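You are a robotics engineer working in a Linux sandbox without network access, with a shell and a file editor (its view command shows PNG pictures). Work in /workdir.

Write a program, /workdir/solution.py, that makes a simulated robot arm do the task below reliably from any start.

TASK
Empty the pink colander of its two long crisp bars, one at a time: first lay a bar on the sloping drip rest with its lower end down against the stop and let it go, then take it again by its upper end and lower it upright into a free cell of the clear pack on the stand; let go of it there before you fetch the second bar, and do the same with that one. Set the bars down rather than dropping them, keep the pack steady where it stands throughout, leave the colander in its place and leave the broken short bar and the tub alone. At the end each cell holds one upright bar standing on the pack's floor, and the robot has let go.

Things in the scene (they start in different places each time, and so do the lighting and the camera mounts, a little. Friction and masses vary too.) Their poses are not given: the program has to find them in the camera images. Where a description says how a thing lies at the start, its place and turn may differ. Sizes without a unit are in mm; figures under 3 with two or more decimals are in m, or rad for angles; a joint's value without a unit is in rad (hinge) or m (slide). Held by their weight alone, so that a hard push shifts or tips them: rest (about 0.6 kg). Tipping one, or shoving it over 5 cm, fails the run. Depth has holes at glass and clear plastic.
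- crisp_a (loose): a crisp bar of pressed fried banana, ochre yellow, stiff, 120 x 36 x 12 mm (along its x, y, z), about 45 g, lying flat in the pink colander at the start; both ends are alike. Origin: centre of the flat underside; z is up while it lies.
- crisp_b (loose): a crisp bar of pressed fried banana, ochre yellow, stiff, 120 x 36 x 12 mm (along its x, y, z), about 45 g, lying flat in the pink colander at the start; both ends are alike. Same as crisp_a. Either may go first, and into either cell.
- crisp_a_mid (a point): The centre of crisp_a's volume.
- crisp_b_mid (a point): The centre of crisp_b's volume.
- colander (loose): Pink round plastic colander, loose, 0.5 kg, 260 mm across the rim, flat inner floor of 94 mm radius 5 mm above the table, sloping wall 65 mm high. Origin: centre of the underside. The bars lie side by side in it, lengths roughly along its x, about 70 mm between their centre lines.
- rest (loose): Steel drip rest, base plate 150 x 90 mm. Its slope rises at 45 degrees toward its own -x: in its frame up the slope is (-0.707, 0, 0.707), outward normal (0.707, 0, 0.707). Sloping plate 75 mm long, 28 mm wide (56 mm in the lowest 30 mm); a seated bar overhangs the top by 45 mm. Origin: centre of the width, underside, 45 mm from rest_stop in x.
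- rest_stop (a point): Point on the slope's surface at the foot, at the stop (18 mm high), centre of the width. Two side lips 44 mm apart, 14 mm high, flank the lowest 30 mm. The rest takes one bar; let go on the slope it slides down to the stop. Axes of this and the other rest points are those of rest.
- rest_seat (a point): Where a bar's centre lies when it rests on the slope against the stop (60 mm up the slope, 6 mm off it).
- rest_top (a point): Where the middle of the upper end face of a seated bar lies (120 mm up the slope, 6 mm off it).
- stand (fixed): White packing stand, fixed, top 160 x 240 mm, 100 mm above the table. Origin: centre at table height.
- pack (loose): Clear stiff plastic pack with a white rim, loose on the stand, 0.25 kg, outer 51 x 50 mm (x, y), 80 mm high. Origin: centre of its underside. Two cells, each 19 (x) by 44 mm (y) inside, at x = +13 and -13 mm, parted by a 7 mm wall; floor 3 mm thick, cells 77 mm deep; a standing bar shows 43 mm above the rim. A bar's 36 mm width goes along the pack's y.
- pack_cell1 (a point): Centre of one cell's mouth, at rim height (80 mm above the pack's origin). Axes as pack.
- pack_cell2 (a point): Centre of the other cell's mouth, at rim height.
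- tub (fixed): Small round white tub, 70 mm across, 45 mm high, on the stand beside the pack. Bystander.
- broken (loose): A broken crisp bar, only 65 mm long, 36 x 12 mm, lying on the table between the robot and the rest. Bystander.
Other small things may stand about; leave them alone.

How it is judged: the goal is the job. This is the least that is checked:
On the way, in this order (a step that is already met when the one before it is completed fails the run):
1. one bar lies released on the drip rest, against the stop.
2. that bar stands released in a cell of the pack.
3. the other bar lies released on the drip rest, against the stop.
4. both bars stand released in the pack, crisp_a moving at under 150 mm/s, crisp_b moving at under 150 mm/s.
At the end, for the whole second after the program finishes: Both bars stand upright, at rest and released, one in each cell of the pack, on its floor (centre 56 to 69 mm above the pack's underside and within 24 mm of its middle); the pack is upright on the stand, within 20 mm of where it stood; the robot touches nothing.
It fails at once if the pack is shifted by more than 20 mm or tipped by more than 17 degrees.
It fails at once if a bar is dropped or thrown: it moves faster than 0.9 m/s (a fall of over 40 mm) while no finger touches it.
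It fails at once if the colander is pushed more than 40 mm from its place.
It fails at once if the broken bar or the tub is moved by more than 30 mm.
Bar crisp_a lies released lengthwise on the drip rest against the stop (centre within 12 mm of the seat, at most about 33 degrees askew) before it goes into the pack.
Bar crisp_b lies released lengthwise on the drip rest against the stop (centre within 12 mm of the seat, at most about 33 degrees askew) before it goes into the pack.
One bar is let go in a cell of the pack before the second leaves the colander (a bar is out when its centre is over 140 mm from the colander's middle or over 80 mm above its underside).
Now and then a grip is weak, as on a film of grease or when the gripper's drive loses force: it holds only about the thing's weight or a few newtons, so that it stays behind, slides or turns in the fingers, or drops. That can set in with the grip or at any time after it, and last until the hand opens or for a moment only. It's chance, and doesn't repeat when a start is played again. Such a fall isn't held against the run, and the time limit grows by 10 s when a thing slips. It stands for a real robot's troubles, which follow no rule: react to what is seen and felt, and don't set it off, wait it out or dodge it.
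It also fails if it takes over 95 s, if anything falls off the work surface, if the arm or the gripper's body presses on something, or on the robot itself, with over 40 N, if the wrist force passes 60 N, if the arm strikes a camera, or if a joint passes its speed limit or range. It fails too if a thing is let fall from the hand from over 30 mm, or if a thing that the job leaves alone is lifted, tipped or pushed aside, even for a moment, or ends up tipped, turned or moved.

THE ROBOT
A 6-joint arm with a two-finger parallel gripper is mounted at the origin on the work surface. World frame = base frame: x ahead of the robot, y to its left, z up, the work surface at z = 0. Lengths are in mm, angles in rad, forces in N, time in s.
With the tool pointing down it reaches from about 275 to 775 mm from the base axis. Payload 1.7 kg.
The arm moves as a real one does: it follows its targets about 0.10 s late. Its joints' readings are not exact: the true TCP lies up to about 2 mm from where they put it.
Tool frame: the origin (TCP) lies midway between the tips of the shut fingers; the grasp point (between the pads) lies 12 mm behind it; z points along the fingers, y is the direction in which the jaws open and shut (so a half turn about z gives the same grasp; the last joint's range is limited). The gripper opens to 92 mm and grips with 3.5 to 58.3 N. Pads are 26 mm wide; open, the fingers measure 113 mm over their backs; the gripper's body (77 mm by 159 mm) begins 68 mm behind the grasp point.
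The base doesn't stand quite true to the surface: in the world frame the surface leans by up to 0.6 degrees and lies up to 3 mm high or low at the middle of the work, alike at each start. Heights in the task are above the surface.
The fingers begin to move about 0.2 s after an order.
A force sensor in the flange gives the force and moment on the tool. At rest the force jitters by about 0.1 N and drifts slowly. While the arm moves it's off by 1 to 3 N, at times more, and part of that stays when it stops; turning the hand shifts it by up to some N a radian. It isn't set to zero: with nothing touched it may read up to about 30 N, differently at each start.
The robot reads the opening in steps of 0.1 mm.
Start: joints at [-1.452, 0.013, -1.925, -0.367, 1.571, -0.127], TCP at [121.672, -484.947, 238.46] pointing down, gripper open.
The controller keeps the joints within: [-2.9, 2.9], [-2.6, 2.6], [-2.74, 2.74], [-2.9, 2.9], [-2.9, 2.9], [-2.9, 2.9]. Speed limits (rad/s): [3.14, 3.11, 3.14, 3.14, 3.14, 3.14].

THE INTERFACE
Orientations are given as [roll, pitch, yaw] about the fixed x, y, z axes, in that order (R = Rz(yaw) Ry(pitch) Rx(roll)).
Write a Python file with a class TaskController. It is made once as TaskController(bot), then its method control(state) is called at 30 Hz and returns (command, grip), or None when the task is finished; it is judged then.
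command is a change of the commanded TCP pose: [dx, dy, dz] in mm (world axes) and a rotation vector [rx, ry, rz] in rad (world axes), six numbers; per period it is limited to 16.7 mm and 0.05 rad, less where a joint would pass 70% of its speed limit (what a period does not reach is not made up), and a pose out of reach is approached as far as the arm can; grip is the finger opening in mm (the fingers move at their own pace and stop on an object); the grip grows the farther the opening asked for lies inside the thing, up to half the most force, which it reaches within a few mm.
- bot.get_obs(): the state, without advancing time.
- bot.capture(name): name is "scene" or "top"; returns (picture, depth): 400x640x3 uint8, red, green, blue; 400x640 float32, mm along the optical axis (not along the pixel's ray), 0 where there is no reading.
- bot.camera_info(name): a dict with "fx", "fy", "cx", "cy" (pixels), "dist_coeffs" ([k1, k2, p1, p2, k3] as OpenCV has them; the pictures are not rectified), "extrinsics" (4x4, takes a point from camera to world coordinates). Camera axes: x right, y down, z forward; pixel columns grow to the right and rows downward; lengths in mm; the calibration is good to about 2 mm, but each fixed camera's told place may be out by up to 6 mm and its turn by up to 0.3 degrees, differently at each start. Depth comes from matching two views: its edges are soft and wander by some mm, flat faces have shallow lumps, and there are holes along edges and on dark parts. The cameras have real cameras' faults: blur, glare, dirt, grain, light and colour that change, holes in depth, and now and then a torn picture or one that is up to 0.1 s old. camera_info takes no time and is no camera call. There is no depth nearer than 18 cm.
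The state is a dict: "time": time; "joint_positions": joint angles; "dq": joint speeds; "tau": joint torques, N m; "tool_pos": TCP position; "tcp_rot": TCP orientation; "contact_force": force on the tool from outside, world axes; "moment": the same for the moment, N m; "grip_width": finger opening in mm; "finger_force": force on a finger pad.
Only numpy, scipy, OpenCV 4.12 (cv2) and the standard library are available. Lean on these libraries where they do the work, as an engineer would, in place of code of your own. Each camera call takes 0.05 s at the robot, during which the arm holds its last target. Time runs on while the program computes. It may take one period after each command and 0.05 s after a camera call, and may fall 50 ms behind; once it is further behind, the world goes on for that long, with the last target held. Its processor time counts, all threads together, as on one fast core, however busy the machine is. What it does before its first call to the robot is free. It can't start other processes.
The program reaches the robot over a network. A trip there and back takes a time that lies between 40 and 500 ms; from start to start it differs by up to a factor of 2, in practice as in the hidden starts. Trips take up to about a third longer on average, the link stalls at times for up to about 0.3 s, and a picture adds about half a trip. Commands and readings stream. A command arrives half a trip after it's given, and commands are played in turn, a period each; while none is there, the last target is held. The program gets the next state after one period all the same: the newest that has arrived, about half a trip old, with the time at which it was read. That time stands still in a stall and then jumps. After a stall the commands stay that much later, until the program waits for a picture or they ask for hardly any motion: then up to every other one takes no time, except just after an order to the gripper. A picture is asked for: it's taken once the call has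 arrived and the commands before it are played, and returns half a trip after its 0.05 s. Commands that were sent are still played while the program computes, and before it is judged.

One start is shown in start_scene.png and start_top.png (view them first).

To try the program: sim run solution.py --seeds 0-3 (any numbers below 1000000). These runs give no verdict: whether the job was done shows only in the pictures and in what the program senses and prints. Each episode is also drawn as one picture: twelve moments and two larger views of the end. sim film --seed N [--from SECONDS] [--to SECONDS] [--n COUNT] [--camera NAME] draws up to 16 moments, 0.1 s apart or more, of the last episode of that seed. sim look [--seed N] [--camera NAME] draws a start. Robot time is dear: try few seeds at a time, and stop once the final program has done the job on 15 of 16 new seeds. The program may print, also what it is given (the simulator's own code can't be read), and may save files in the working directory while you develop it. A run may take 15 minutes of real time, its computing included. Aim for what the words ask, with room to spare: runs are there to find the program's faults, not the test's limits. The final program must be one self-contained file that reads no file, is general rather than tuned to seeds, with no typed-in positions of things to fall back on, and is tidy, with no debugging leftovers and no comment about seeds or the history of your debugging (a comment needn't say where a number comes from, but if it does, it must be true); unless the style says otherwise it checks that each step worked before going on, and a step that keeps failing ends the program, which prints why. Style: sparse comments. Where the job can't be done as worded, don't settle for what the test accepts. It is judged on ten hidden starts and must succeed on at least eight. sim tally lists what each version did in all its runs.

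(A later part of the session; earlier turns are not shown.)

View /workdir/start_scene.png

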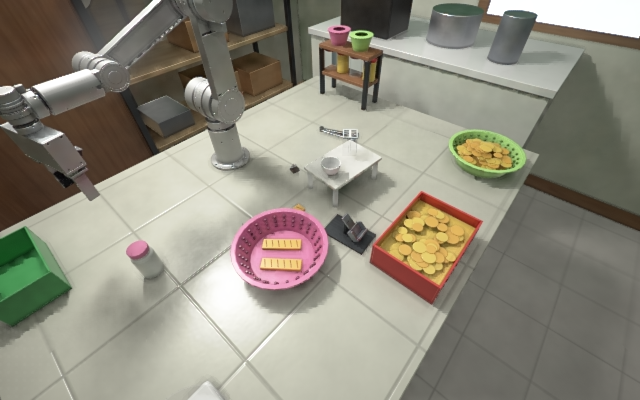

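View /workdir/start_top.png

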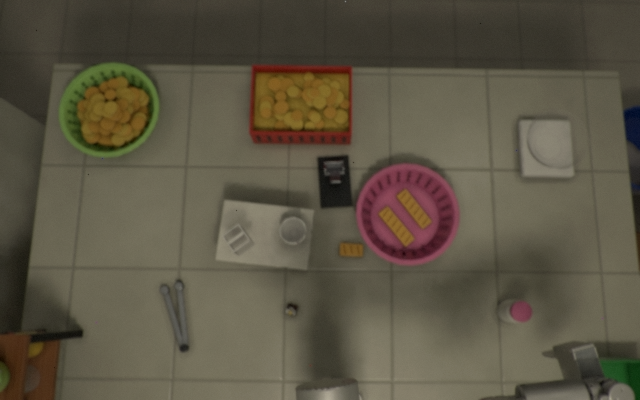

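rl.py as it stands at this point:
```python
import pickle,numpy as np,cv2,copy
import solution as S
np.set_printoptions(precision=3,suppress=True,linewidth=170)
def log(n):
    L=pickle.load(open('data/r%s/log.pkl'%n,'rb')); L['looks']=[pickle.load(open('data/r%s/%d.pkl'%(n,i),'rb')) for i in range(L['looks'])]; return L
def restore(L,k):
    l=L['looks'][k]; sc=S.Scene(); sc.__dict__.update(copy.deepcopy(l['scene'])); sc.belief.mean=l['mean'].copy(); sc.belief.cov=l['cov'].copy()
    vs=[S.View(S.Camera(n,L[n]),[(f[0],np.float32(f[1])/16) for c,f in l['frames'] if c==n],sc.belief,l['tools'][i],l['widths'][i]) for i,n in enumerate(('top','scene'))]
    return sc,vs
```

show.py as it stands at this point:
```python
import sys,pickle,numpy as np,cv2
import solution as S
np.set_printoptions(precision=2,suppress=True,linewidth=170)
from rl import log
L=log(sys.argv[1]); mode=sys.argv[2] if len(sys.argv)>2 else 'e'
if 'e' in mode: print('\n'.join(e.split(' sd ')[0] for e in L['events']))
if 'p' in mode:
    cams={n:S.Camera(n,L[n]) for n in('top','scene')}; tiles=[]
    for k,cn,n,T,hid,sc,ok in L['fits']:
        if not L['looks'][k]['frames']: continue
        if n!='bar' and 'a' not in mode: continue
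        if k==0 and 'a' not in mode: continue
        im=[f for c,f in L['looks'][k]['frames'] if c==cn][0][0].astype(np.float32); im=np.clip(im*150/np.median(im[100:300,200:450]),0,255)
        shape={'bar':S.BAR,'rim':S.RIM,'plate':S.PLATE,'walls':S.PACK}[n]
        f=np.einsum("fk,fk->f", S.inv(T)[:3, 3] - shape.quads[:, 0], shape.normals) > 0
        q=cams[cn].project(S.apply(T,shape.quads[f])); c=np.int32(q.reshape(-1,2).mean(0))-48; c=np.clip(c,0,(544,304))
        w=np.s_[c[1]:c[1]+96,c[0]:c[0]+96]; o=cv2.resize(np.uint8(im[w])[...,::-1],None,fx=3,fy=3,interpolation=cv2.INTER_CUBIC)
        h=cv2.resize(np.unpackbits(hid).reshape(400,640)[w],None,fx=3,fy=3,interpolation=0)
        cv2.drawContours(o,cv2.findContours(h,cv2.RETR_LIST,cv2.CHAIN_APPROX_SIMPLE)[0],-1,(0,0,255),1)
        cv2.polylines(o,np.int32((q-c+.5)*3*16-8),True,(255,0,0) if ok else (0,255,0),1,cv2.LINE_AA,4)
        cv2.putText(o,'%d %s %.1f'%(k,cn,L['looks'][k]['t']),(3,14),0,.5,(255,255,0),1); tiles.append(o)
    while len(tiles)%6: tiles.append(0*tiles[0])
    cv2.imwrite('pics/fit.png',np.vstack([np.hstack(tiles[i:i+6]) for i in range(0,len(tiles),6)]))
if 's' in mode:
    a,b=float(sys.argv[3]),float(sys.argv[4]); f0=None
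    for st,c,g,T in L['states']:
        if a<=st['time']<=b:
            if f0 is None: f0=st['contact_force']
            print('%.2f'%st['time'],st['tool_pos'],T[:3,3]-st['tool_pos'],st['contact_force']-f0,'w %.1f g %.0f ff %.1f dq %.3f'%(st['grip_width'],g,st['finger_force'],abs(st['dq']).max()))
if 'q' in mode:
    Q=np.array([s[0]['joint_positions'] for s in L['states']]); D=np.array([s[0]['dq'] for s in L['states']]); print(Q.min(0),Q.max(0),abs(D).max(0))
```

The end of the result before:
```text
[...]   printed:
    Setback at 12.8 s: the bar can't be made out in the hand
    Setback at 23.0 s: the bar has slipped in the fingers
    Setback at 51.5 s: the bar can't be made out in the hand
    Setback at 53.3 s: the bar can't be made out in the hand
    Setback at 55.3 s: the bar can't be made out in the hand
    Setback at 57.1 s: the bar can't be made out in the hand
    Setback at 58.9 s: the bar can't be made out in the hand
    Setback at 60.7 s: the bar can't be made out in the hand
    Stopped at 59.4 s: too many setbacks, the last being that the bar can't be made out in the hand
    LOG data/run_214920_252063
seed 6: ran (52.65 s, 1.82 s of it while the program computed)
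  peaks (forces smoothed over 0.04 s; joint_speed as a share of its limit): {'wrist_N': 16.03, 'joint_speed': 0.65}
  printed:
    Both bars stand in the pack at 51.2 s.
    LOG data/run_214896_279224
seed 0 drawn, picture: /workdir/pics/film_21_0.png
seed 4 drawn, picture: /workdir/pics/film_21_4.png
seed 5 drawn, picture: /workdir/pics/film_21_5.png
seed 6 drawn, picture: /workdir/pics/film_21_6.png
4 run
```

```bash
cd /workdir; sed -i 's/    while len(tiles)%6/    tiles=tiles[int(sys.argv[3]):][:18] if len(sys.argv)==4 else tiles\n&/' show.py; python3 show.py 0 ep 0| sed -n '18,75p'|cut -c1-140; cp pics/fit.png pics/fit0.png; python3 show.py 4 ep 0| sed -n '18,50p'|cut -c1-140;  python3 show.py 5 e | sed -n '18,150p'|cut -c1-140 | grep -v glide
```

View /workdir/pics/fit0.png

View /workdir/pics/fit.png

```text
1.07   chi 0.6 bar [-0.911  0.934 -0.001  0.    -0.     0.025] arm [ 0. -0. -0.] pack [ 528.057 -222.52    -1.27 ]
1.07   fit bar top match 0.95 seen 1.00 d [ 0.183 -0.249 -0.186 -0.     0.002  0.   ]
1.07   fit bar scene match 0.95 seen 1.00 d [-0.763  0.573  0.328  0.005  0.    -0.007]
1.07   chi 0.9 bar [ 0.065 -0.01   0.091 -0.     0.    -0.001] arm [ 0. -0. -0.] pack [ 528.038 -222.566   -1.27 ]
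1.07 == pick
1.07 glide [448.86, 274.55, 30.21, 1.64, -0.0, -0.2] 4
6.19 feel from t=5.36 15.0 None
7.26 feel from t=6.19 14.0 10.09 [449.185 274.514   5.126]
7.26   chi 4.5 bar [-0.372  0.029  0.089 -0.     0.    -0.001] arm [-0.001 -0.002  0.503] pack [ 528.129 -223.051   -1.27 ]
7.26 glide [448.89, 274.65, 6.93, 1.64, -0.0, -0.2] 1
8.09 glide [448.85, 274.53, 135.0, 1.64, -0.0, -0.2] 2
9.78 look 1
9.78   fit bar top match 0.95 seen 0.17 d [ 1.839  2.851  0.38  -0.001  0.008  0.   ]
9.78   fit bar scene match 0.89 seen 0.34 d [-1.675  2.035  1.928  0.004  0.053  0.001]
9.78   chi 7.8 bar [1.275 0.036 1.449 0.    0.026 0.001] arm [0.253 0.049 0.368] pack [ 526.216 -223.481   -1.269]
9.78 == lay
9.78 glide [557.75, -64.8, 114.37, 0.1, 0.0, 0.61] 3
13.00 look 2
13.00   fit bar top match 0.96 seen 0.13 d [ 1.646  1.232 -1.937 -0.001 -0.038 -0.001]
13.00   fit bar scene None
13.00   fit bar top match 0.97 seen 0.19 d [ 0.922 -2.014 -2.334 -0.    -0.042  0.002]
13.00   fit bar scene None
13.97 look 3
13.97   fit bar top None
13.97   fit bar scene None
13.97   fit bar top match 0.87 seen 0.21 d [ 0.419 -0.569 -1.042 -0.    -0.009  0.003]
13.97   fit bar scene None
13.97   chi 0.1 bar [ 0.479 -0.008 -0.61  -0.    -0.014  0.   ] arm [0.256 0.129 0.364] pack [ 526.224 -223.86    -1.269]
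13.97 glide [585.81, -62.32, 43.21, 0.1, 0.0, 0.4] 4
16.89 feel from t=16.19 10.4 1.04 [586.486 -62.43   42.039]
17.31 glide [598.33, -61.13, 55.23, 0.1, 0.0, 0.4] 1
17.74 == take
17.74 glide [542.92, -66.77, 125.96, 0.1, 0.0, -0.79] 3
20.70 look 4
20.70   fit bar top None
20.70   fit bar scene match 0.04 seen 0.52 d [-0.705 -1.378  4.752 -0.086 -0.061  0.024]
21.40 look 5
21.40   fit bar top None
21.40   fit bar scene match 0.04 seen 0.48 d [-0.286  1.562  8.54  -0.053 -0.038  0.034]
21.40 == search
21.40 glide [542.92, -66.77, 155.96, 0.1, 0.0, -0.79] 1
22.59 look 6
22.59   fit bar top None
22.59   fit bar scene match 0.00 seen 0.58 d [ 0.096  0.385 12.188 -0.064  0.053 -0.001]
22.59   fit bar top match 0.94 seen 1.00 d [ 1.127 -0.678 -1.41  -0.037  0.055  0.035]
22.59   fit bar scene match 0.92 seen 1.00 d [ 1.478 -1.56   0.115 -0.019  0.048  0.038]
22.59   chi 0.9 bar [ 1.262 -1.05   0.474 -0.015  0.049  0.035] arm [0.254 0.123 0.365] pack [ 526.204 -223.813   -1.269]
22.59 == pick
22.59 glide [660.26, -54.52, 24.54, 0.1, 0.02, -0.14] 4
26.30 feel from t=25.27 15.0 None
26.80 feel from t=26.30 5.0 None
27.37 glide [660.88, -54.62, 135.0, 0.1, 0.02, -0.14] 2
29.19 look 7
29.19   fit bar top None
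29.19   fit bar scene match 0.89 seen 0.49 d [ 1.278  4.368 -1.613  0.006  0.001  0.001]
29.19   chi 2.9 bar [ 0.611  0.073  0.962  0.    -0.005  0.001] arm [ 0.279 -0.238  0.06 ] pack [ 526.338 -222.789   -1.269]
29.19 == lay
29.19 glide [557.6, -63.83, 113.78, 0.1, 0.0, 0.58] 3
0.87   chi 0.5 bar [-2.384 -0.996 -0.03   0.     0.     0.009] arm [ 0.  0. -0.] pack [ 484.284 -268.908    1.102]
0.87   fit bar top match 0.98 seen 1.00 d [ 0.397 -0.166 -0.277  0.     0.001  0.001]
0.87   fit bar scene match 0.98 seen 0.99 d [-1.039 -0.634  0.198  0.005  0.004 -0.006]
0.87   chi 0.7 bar [ 0.255 -0.226  0.007  0.     0.    -0.   ] arm [ 0.  0. -0.] pack [ 484.342 -268.907    1.102]
0.87 == pick
0.87 glide [431.78, 320.5, 29.29, 1.43, 0.0, -0.2] 4
5.99 feel from t=5.12 15.0 None
6.95 feel from t=5.99 14.0 9.08 [432.045 320.47    5.202]
6.95   chi 2.2 bar [-0.073 -0.122  0.005  0.     0.    -0.   ] arm [-0.    -0.001  0.351] pack [ 484.429 -269.293    1.102]
6.95 glide [431.78, 320.59, 7.0, 1.43, 0.0, -0.2] 1
7.78 glide [431.77, 320.48, 135.0, 1.43, 0.0, -0.2] 2
9.34 look 1
9.34   fit bar top None
9.34   fit bar scene match 0.91 seen 0.29 d [-1.325 -0.964  0.779  0.004  0.048 -0.   ]
9.34   chi 1.4 bar [-2.876  0.006  0.515  0.     0.01  -0.001] arm [ 0.031 -0.08   0.309] pack [ 484.184 -268.682    1.102]
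9.34 == lay
9.34 glide [494.88, -43.51, 110.48, 0.19, 0.0, 0.59] 3
12.18 look 2
12.18   fit bar top None
12.18   fit bar scene None
12.18   fit bar top None
12.18   fit bar scene None
12.94 look 3
12.94   fit bar top None
12.94   fit bar scene None
12.94   fit bar top None
12.94   fit bar scene None
12.94 == lay
12.94 glide [494.88, -43.51, 110.48, 0.19, 0.0, 0.59] 1
13.59 look 4
13.59   fit bar top None
13.59   fit bar scene None
13.59   fit bar top None
1.23   chi 0.8 bar [-0.454  0.636  0.175  0.     0.    -0.003] arm [ 0. -0. -0.] pack [589.961 352.078  -2.101]
1.23   fit bar top match 0.98 seen 1.00 d [ 0.789 -0.015  0.32  -0.001 -0.003 -0.   ]
1.23   fit bar scene match 0.96 seen 1.00 d [-0.785  0.94  -0.986  0.013  0.004  0.002]
1.23   chi 1.3 bar [0.182 0.124 0.109 0.    0.    0.   ] arm [ 0. -0. -0.] pack [589.999 352.005  -2.101]
1.23 == pick
5.09 feel from t=4.21 15.0 None
6.01 feel from t=5.09 14.0 7.96 [ 484.598 -287.569    3.48 ]
6.01   chi 1.4 bar [0.326 0.175 0.109 0.    0.    0.   ] arm [-0.    -0.001  0.29 ] pack [590.031 352.159  -2.101]
8.65 look 1
8.65   fit bar top None
8.65   fit bar scene match 0.86 seen 0.54 d [ 1.535 -0.221 -0.478 -0.011 -0.022 -0.003]
8.65   chi 0.4 bar [ 1.374 -0.003  0.075 -0.    -0.005 -0.001] arm [ 0.022 -0.034  0.283] pack [589.898 352.399  -2.101]
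8.65 == lay
11.89 look 2
11.89   fit bar top None
11.89   fit bar scene None
11.89   fit bar top None
11.89   fit bar scene match 0.84 seen 0.13 d [ 0.128  3.151  4.168  0.    -0.152  0.004]
12.84 look 3
12.84   fit bar top None
12.84   fit bar scene match 0.86 seen 0.13 d [-1.777  2.573  3.552  0.001  0.019 -0.001]
12.84   fit bar top None
12.84   fit bar scene match 0.86 seen 0.13 d [ 0.482  4.32   4.863  0.001 -0.162  0.005]
12.84 == lay
13.68 look 4
13.68   fit bar top None
13.68   fit bar scene match 0.86 seen 0.14 d [-2.569  2.457  2.812 -0.     0.023  0.   ]
13.68   fit bar top None
13.68   fit bar scene match 0.85 seen 0.15 d [ 0.041  3.952  4.39  -0.001 -0.162  0.004]
14.63 look 5
14.63   fit bar top None
14.63   fit bar scene match 0.86 seen 0.12 d [-2.31   2.509  3.197  0.     0.026  0.002]
14.63   fit bar top match 0.90 seen 0.14 d [-1.157 -0.485  1.054  0.     0.018 -0.001]
14.63   fit bar scene match 0.86 seen 0.13 d [ 0.148  4.039  4.728 -0.    -0.158  0.006]
14.63   chi 6.1 bar [-0.156 -0.003  9.715 -0.001 -0.133  0.002] arm [-0.111  0.001  0.077] pack [590.193 352.328  -2.101]
16.79 feel from t=15.53 10.4 5.68 [534.868 -36.358  79.955]
17.64 == take
20.06 look 6
20.06   fit bar top match 0.87 seen 0.13 d [-0.011  0.41  -0.237 -0.004  0.003  0.018]
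20.06   fit bar scene match 0.86 seen 0.44 d [-0.421  2.322 -0.903  0.031  0.035 -0.029]
20.06   chi 2.5 bar [ 0.321  0.674  0.551  0.     0.002 -0.034] arm [-0.01   0.072  0.06 ] pack [590.71  352.463  -2.101]
23.02 look 7
23.02   fit bar top match 0.95 seen 0.53 d [-6.214  0.051  6.171 -0.001 -0.125  0.004]
23.02   fit bar scene match 0.90 seen 0.63 d [-3.606  4.199  6.86   0.004 -0.14   0.008]
23.02   chi 44.7 bar [0. 0. 0. 0. 0. 0.] arm [-0.01   0.072  0.06 ] pack [590.71  352.463  -2.101]
23.02   fit bar top match 0.94 seen 0.68 d [-3.091  0.767  1.73  -0.001  0.066  0.013]
23.02   fit bar scene match 0.89 seen 0.65 d [-13.628   1.881   5.111   0.005   0.113  -0.008]
23.02   chi 13.3 bar [-11.589   0.066   4.309   0.      0.114  -0.   ] arm [-0.196 -0.336  0.261] pack [590.795 353.037  -2.101]
23.02 == lay
24.78 look 8
24.78   fit bar top match 0.94 seen 0.70 d [-1.844 -1.1    5.113  0.001 -0.107  0.002]
24.78   fit bar scene match 0.90 seen 0.66 d [-3.031  2.986  4.995  0.001 -0.08   0.003]
24.78   chi 83.4 bar [-11.589   0.066   4.309   0.      0.114  -0.   ] arm [-0.196 -0.336  0.261] pack [590.795 353.037  -2.101]
24.78   fit bar top match 0.93 seen 0.72 d [-6.701 -0.594  8.042  0.002  0.091  0.001]
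24.78   fit bar scene match 0.89 seen 0.69 d [-12.317   2.07    6.765   0.001   0.088  -0.008]
24.78   chi 9.2 bar [-9.442  0.     7.392 -0.     0.081 -0.001] arm [-0.542 -0.397  0.361] pack [591.142 352.981  -2.102]
27.10 feel from t=25.79 10.4 None
28.10 == take
29.38 look 9
29.38   fit bar top match 0.84 seen 0.13 d [-0.029  1.124 -0.431 -0.004  0.002  0.02 ]
29.38   fit bar scene match 0.86 seen 0.44 d [-0.972  1.609 -1.161  0.02   0.059 -0.07 ]
29.38   chi 4.7 bar [ 0.333  0.385  0.349 -0.     0.003 -0.076] arm [-0.493 -0.361  0.359] pack [591.387 353.019  -2.102]
32.37 look 10
32.37   fit bar top match 0.96 seen 0.65 d [-1.659  0.495 -0.106 -0.     0.014  0.001]
32.37   fit bar scene match 0.88 seen 0.65 d [-3.015  1.604  0.789 -0.002  0.055 -0.003]
32.37   chi 4.8 bar [-0.912  0.104  0.548 -0.     0.023 -0.002] arm [-0.926 -0.81   0.418] pack [591.754 353.109  -2.102]
32.37 == insert
35.48 look 11
35.48   fit bar top match 0.88 seen 0.35 d [-1.785  1.673 -0.037  0.001  0.07   0.003]
35.48   fit bar scene match 0.81 seen 0.58 d [-1.678  1.353 -2.56   0.015  0.027  0.001]
35.48   chi 9.2 bar [-2.861  0.219  0.314  0.     0.041 -0.   ] arm [-0.036 -0.535  0.203] pack [590.609 353.004  -2.1  ]
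37.42 feel from t=36.39 12.0 None
39.12 feel from t=38.42 10.5 3.55 [584.317 343.152 189.311]
40.81 look 12
40.81   fit bar top match 0.97 seen 1.00 d [ 0.164  2.442  0.775 -0.001 -0.    -0.002]
40.81   fit bar scene match 0.93 seen 1.00 d [-0.314  2.346  0.241  0.007  0.001  0.003]
40.81   chi 0.7 bar [-0.041  2.294  0.073  0.    -0.    -0.   ] arm [-0.06  -0.554  0.231] pack [590.561 352.985  -2.1  ]
40.81 == pick
44.42 feel from t=43.59 15.0 None
44.92 feel from t=44.42 5.0 None
47.28 look 13
47.28   fit bar top match 0.97 seen 0.50 d [ 1.568  0.039  1.082  0.001 -0.003  0.   ]
47.28   fit bar scene match 0.94 seen 0.14 d [ 2.166  0.431  0.517 -0.     0.029  0.006]
47.28   chi 1.4 bar [ 1.094  0.012  0.617  0.     0.001 -0.002] arm [ 0.048 -0.321 -0.064] pack [590.599 352.969  -2.1  ]
47.28 == lay
50.52 look 14
50.52   fit bar top None
50.52   fit bar scene None
50.52   fit bar top None
50.52   fit bar scene match 0.87 seen 0.12 d [-0.632  4.603  6.016 -0.    -0.261  0.007]
51.51 look 15
51.51   fit bar top None
51.51   fit bar scene None
51.51   fit bar top None
51.51   fit bar scene match 0.88 seen 0.14 d [-0.481  5.34   5.705  0.    -0.257  0.009]
51.51 == lay
52.32 look 16
52.32   fit bar top None
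52.32   fit bar scene None
52.32   fit bar top None
52.32   fit bar scene match 0.87 seen 0.13 d [-0.431  5.154  5.879 -0.001 -0.262  0.007]
53.26 look 17
53.26   fit bar top None
53.26   fit bar scene None
53.26   fit bar top None
53.26   fit bar scene match 0.88 seen 0.13 d [-0.561  5.235  5.825 -0.001 -0.256  0.006]
53.26 == lay
54.32 look 18
```

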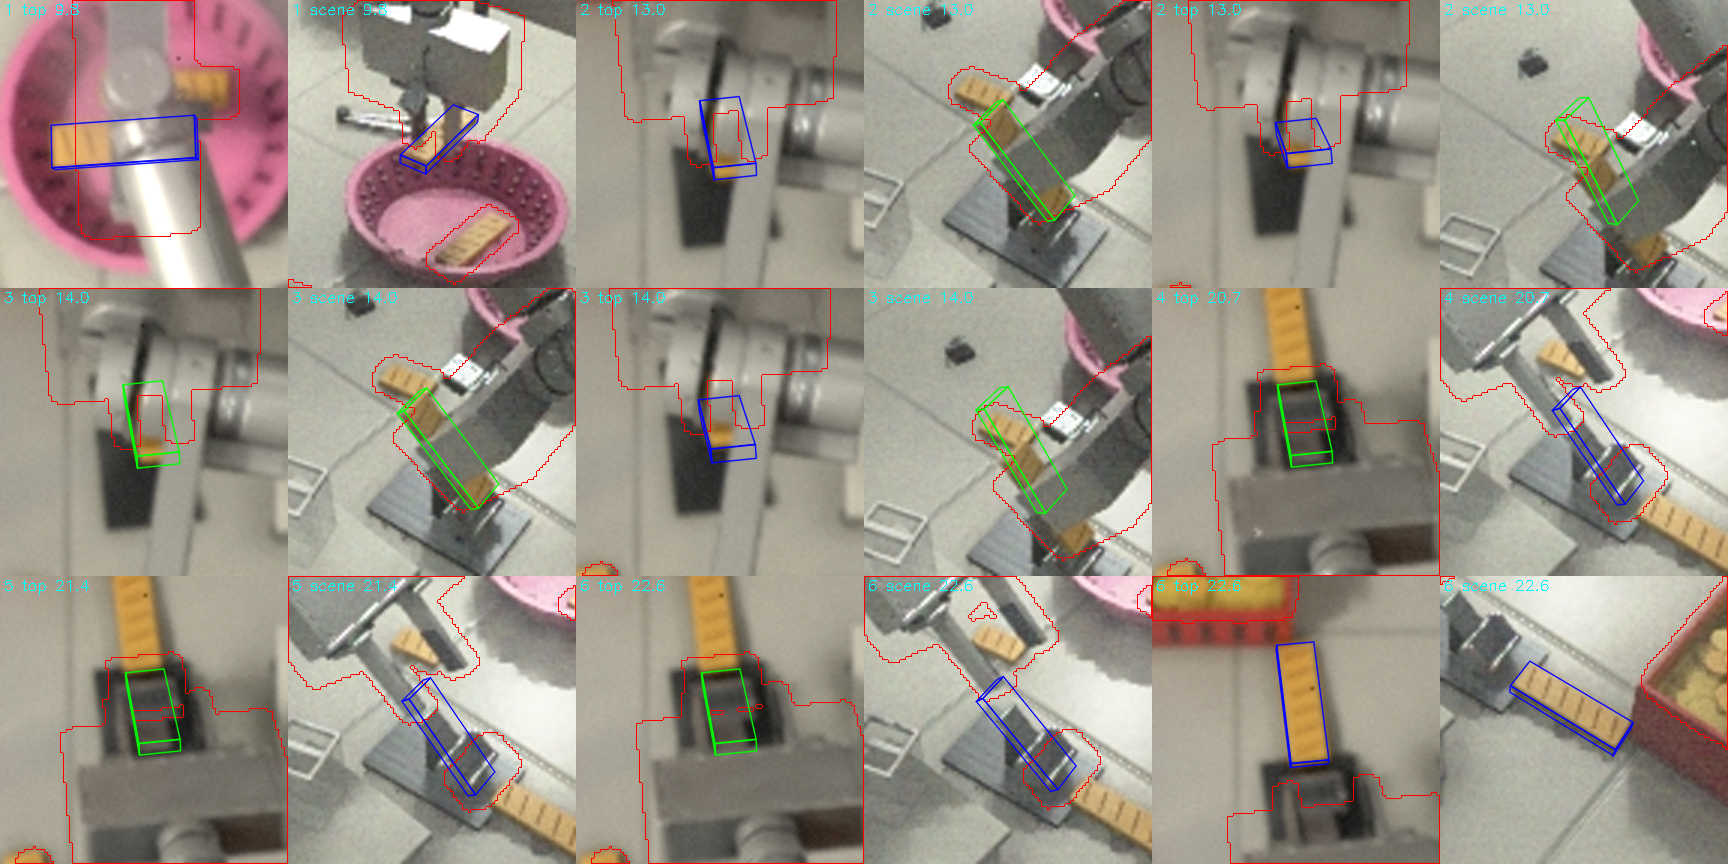

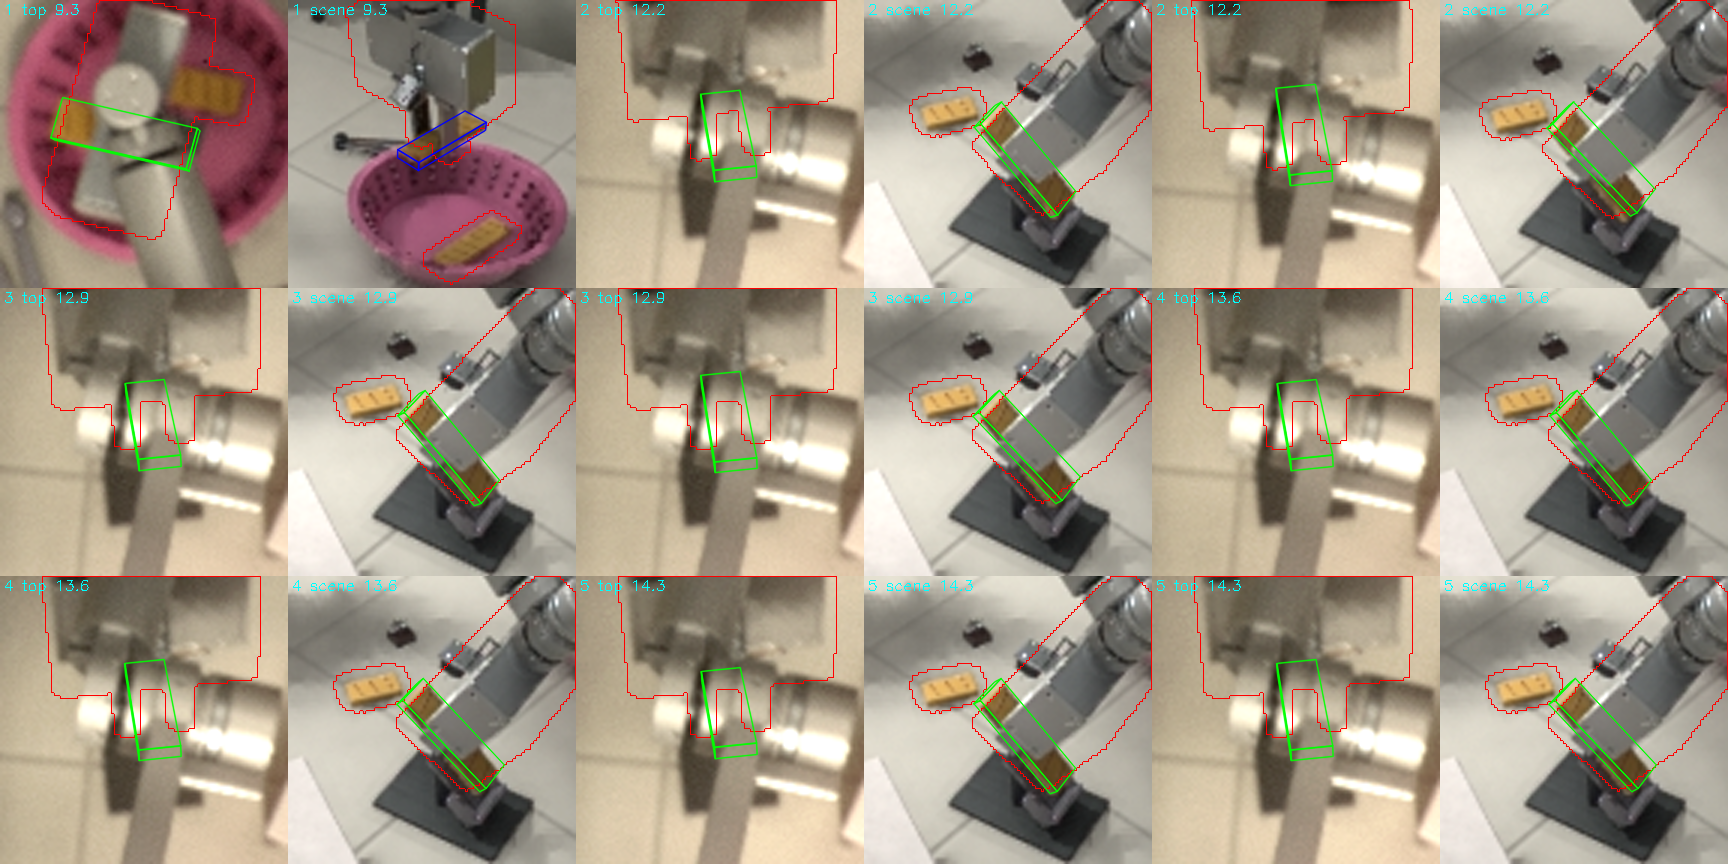

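```bash
cd /workdir; python3 show.py 5 s 20.5 23.1 | awk 'NR%5==0' | cut -c1-140; cat > v6.py <<'E'
from rl import *
P=[]
for n in(6,5):
    L=log(n)
    for k in range(1,13):
        sc,vs=restore(L,k)
        for v in vs:
            g=cv2.dilate(v.depth,np.ones((3,3)))-cv2.erode(v.depth,np.ones((3,3)))
            p=S.apply(S.inv(v.tool)@sc.belief.table(),v.points[v.valid&(g<25)&~v.yellow]); 
            m=(abs(p[:,0])<80)&(abs(p[:,1])<110)&(p[:,2]>-230)&(p[:,2]<5)&(S.apply(v.tool,p)[:,2]>130); P.append(p[m])
P=np.vstack(P); im=np.zeros((750,1500),np.float32)
for a,b,o,oy in((0,2,250,720),(1,2,800,720),(0,1,1300,375)):
    np.add.at(im,((oy+3*P[:,b]).astype(int).clip(0,749),(o+3*P[:,a]).astype(int).clip(0,1499)),1)
im=cv2.cvtColor(np.uint8(np.clip(cv2.blur(im,(3,3))*90,0,255)),cv2.COLOR_GRAY2BGR)
for a,b,o,oy in((0,2,250,720),(1,2,800,720),(0,1,1300,375)):
    for lo,hi in [S.HAND_BODY]+S.finger_boxes(36): cv2.rectangle(im,(int(o+3*lo[a]),int(oy+3*lo[b])),(int(o+3*hi[a]),int(oy+3*hi[b])),(0,0,255))
cv2.imwrite('pics/a.png',im)
E
python3 v6.py
```

View /workdir/pics/a.png

```text
20.65 [521.631 -39.041 108.715] [ -3.439  -0.559 -20.101] [-0.241 -1.786 -0.872] w 58.0 g 58 ff 0.0 dq 0.478
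20.81 [518.869 -40.105  91.916] [-0.702  0.495 -3.463] [-2.017 -1.337 -1.717] w 58.0 g 58 ff 0.0 dq 0.242
20.98 [518.233 -40.055  88.893] [-0.066  0.445 -0.439] [-1.245 -1.31   0.144] w 58.0 g 26 ff 0.0 dq 0.007
21.15 [518.24  -40.026  88.934] [-0.073  0.417 -0.48 ] [-0.861 -1.67   0.194] w 58.0 g 26 ff 0.0 dq 0.002
21.31 [518.239 -40.025  88.929] [-0.072  0.416 -0.475] [-1.009 -1.777  0.107] w 45.3 g 26 ff 0.0 dq 0.001
21.48 [518.243 -40.008  88.941] [-0.076  0.398 -0.468] [-0.661 -1.475  0.335] w 35.9 g 26 ff 29.1 dq 0.000
21.64 [518.24  -40.004  88.937] [-0.075  0.318  2.276] [-0.835 -1.488  0.424] w 35.9 g 26 ff 21.1 dq 0.002
21.82 [518.49  -40.1    90.101] [-0.008  0.247  8.684] [-0.344 -1.116 -1.143] w 35.9 g 26 ff 21.0 dq 0.071
21.98 [518.369 -40.059  95.831] [ 4.38  0.25 22.18] [-0.511 -1.531 -2.238] w 35.9 g 26 ff 21.0 dq 0.220
22.15 [520.288 -40.758 108.414] [ 7.589  1.077 30.008] [-0.775 -0.438 -1.77 ] w 35.9 g 26 ff 21.0 dq 0.542
22.31 [525.939 -42.167 132.124] [2.714 2.505 9.387] [-0.838 -1.154 -1.299] w 35.9 g 26 ff 21.0 dq 0.585
22.48 [529.229 -42.105 145.605] [-0.576  2.444 -4.095] [-1.492 -1.432 -0.928] w 35.9 g 26 ff 21.0 dq 0.053
22.62 [529.049 -41.09  144.069] [-0.4    1.434 -2.558] [-1.267 -1.12  -1.035] w 35.9 g 26 ff 21.0 dq 0.022
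```

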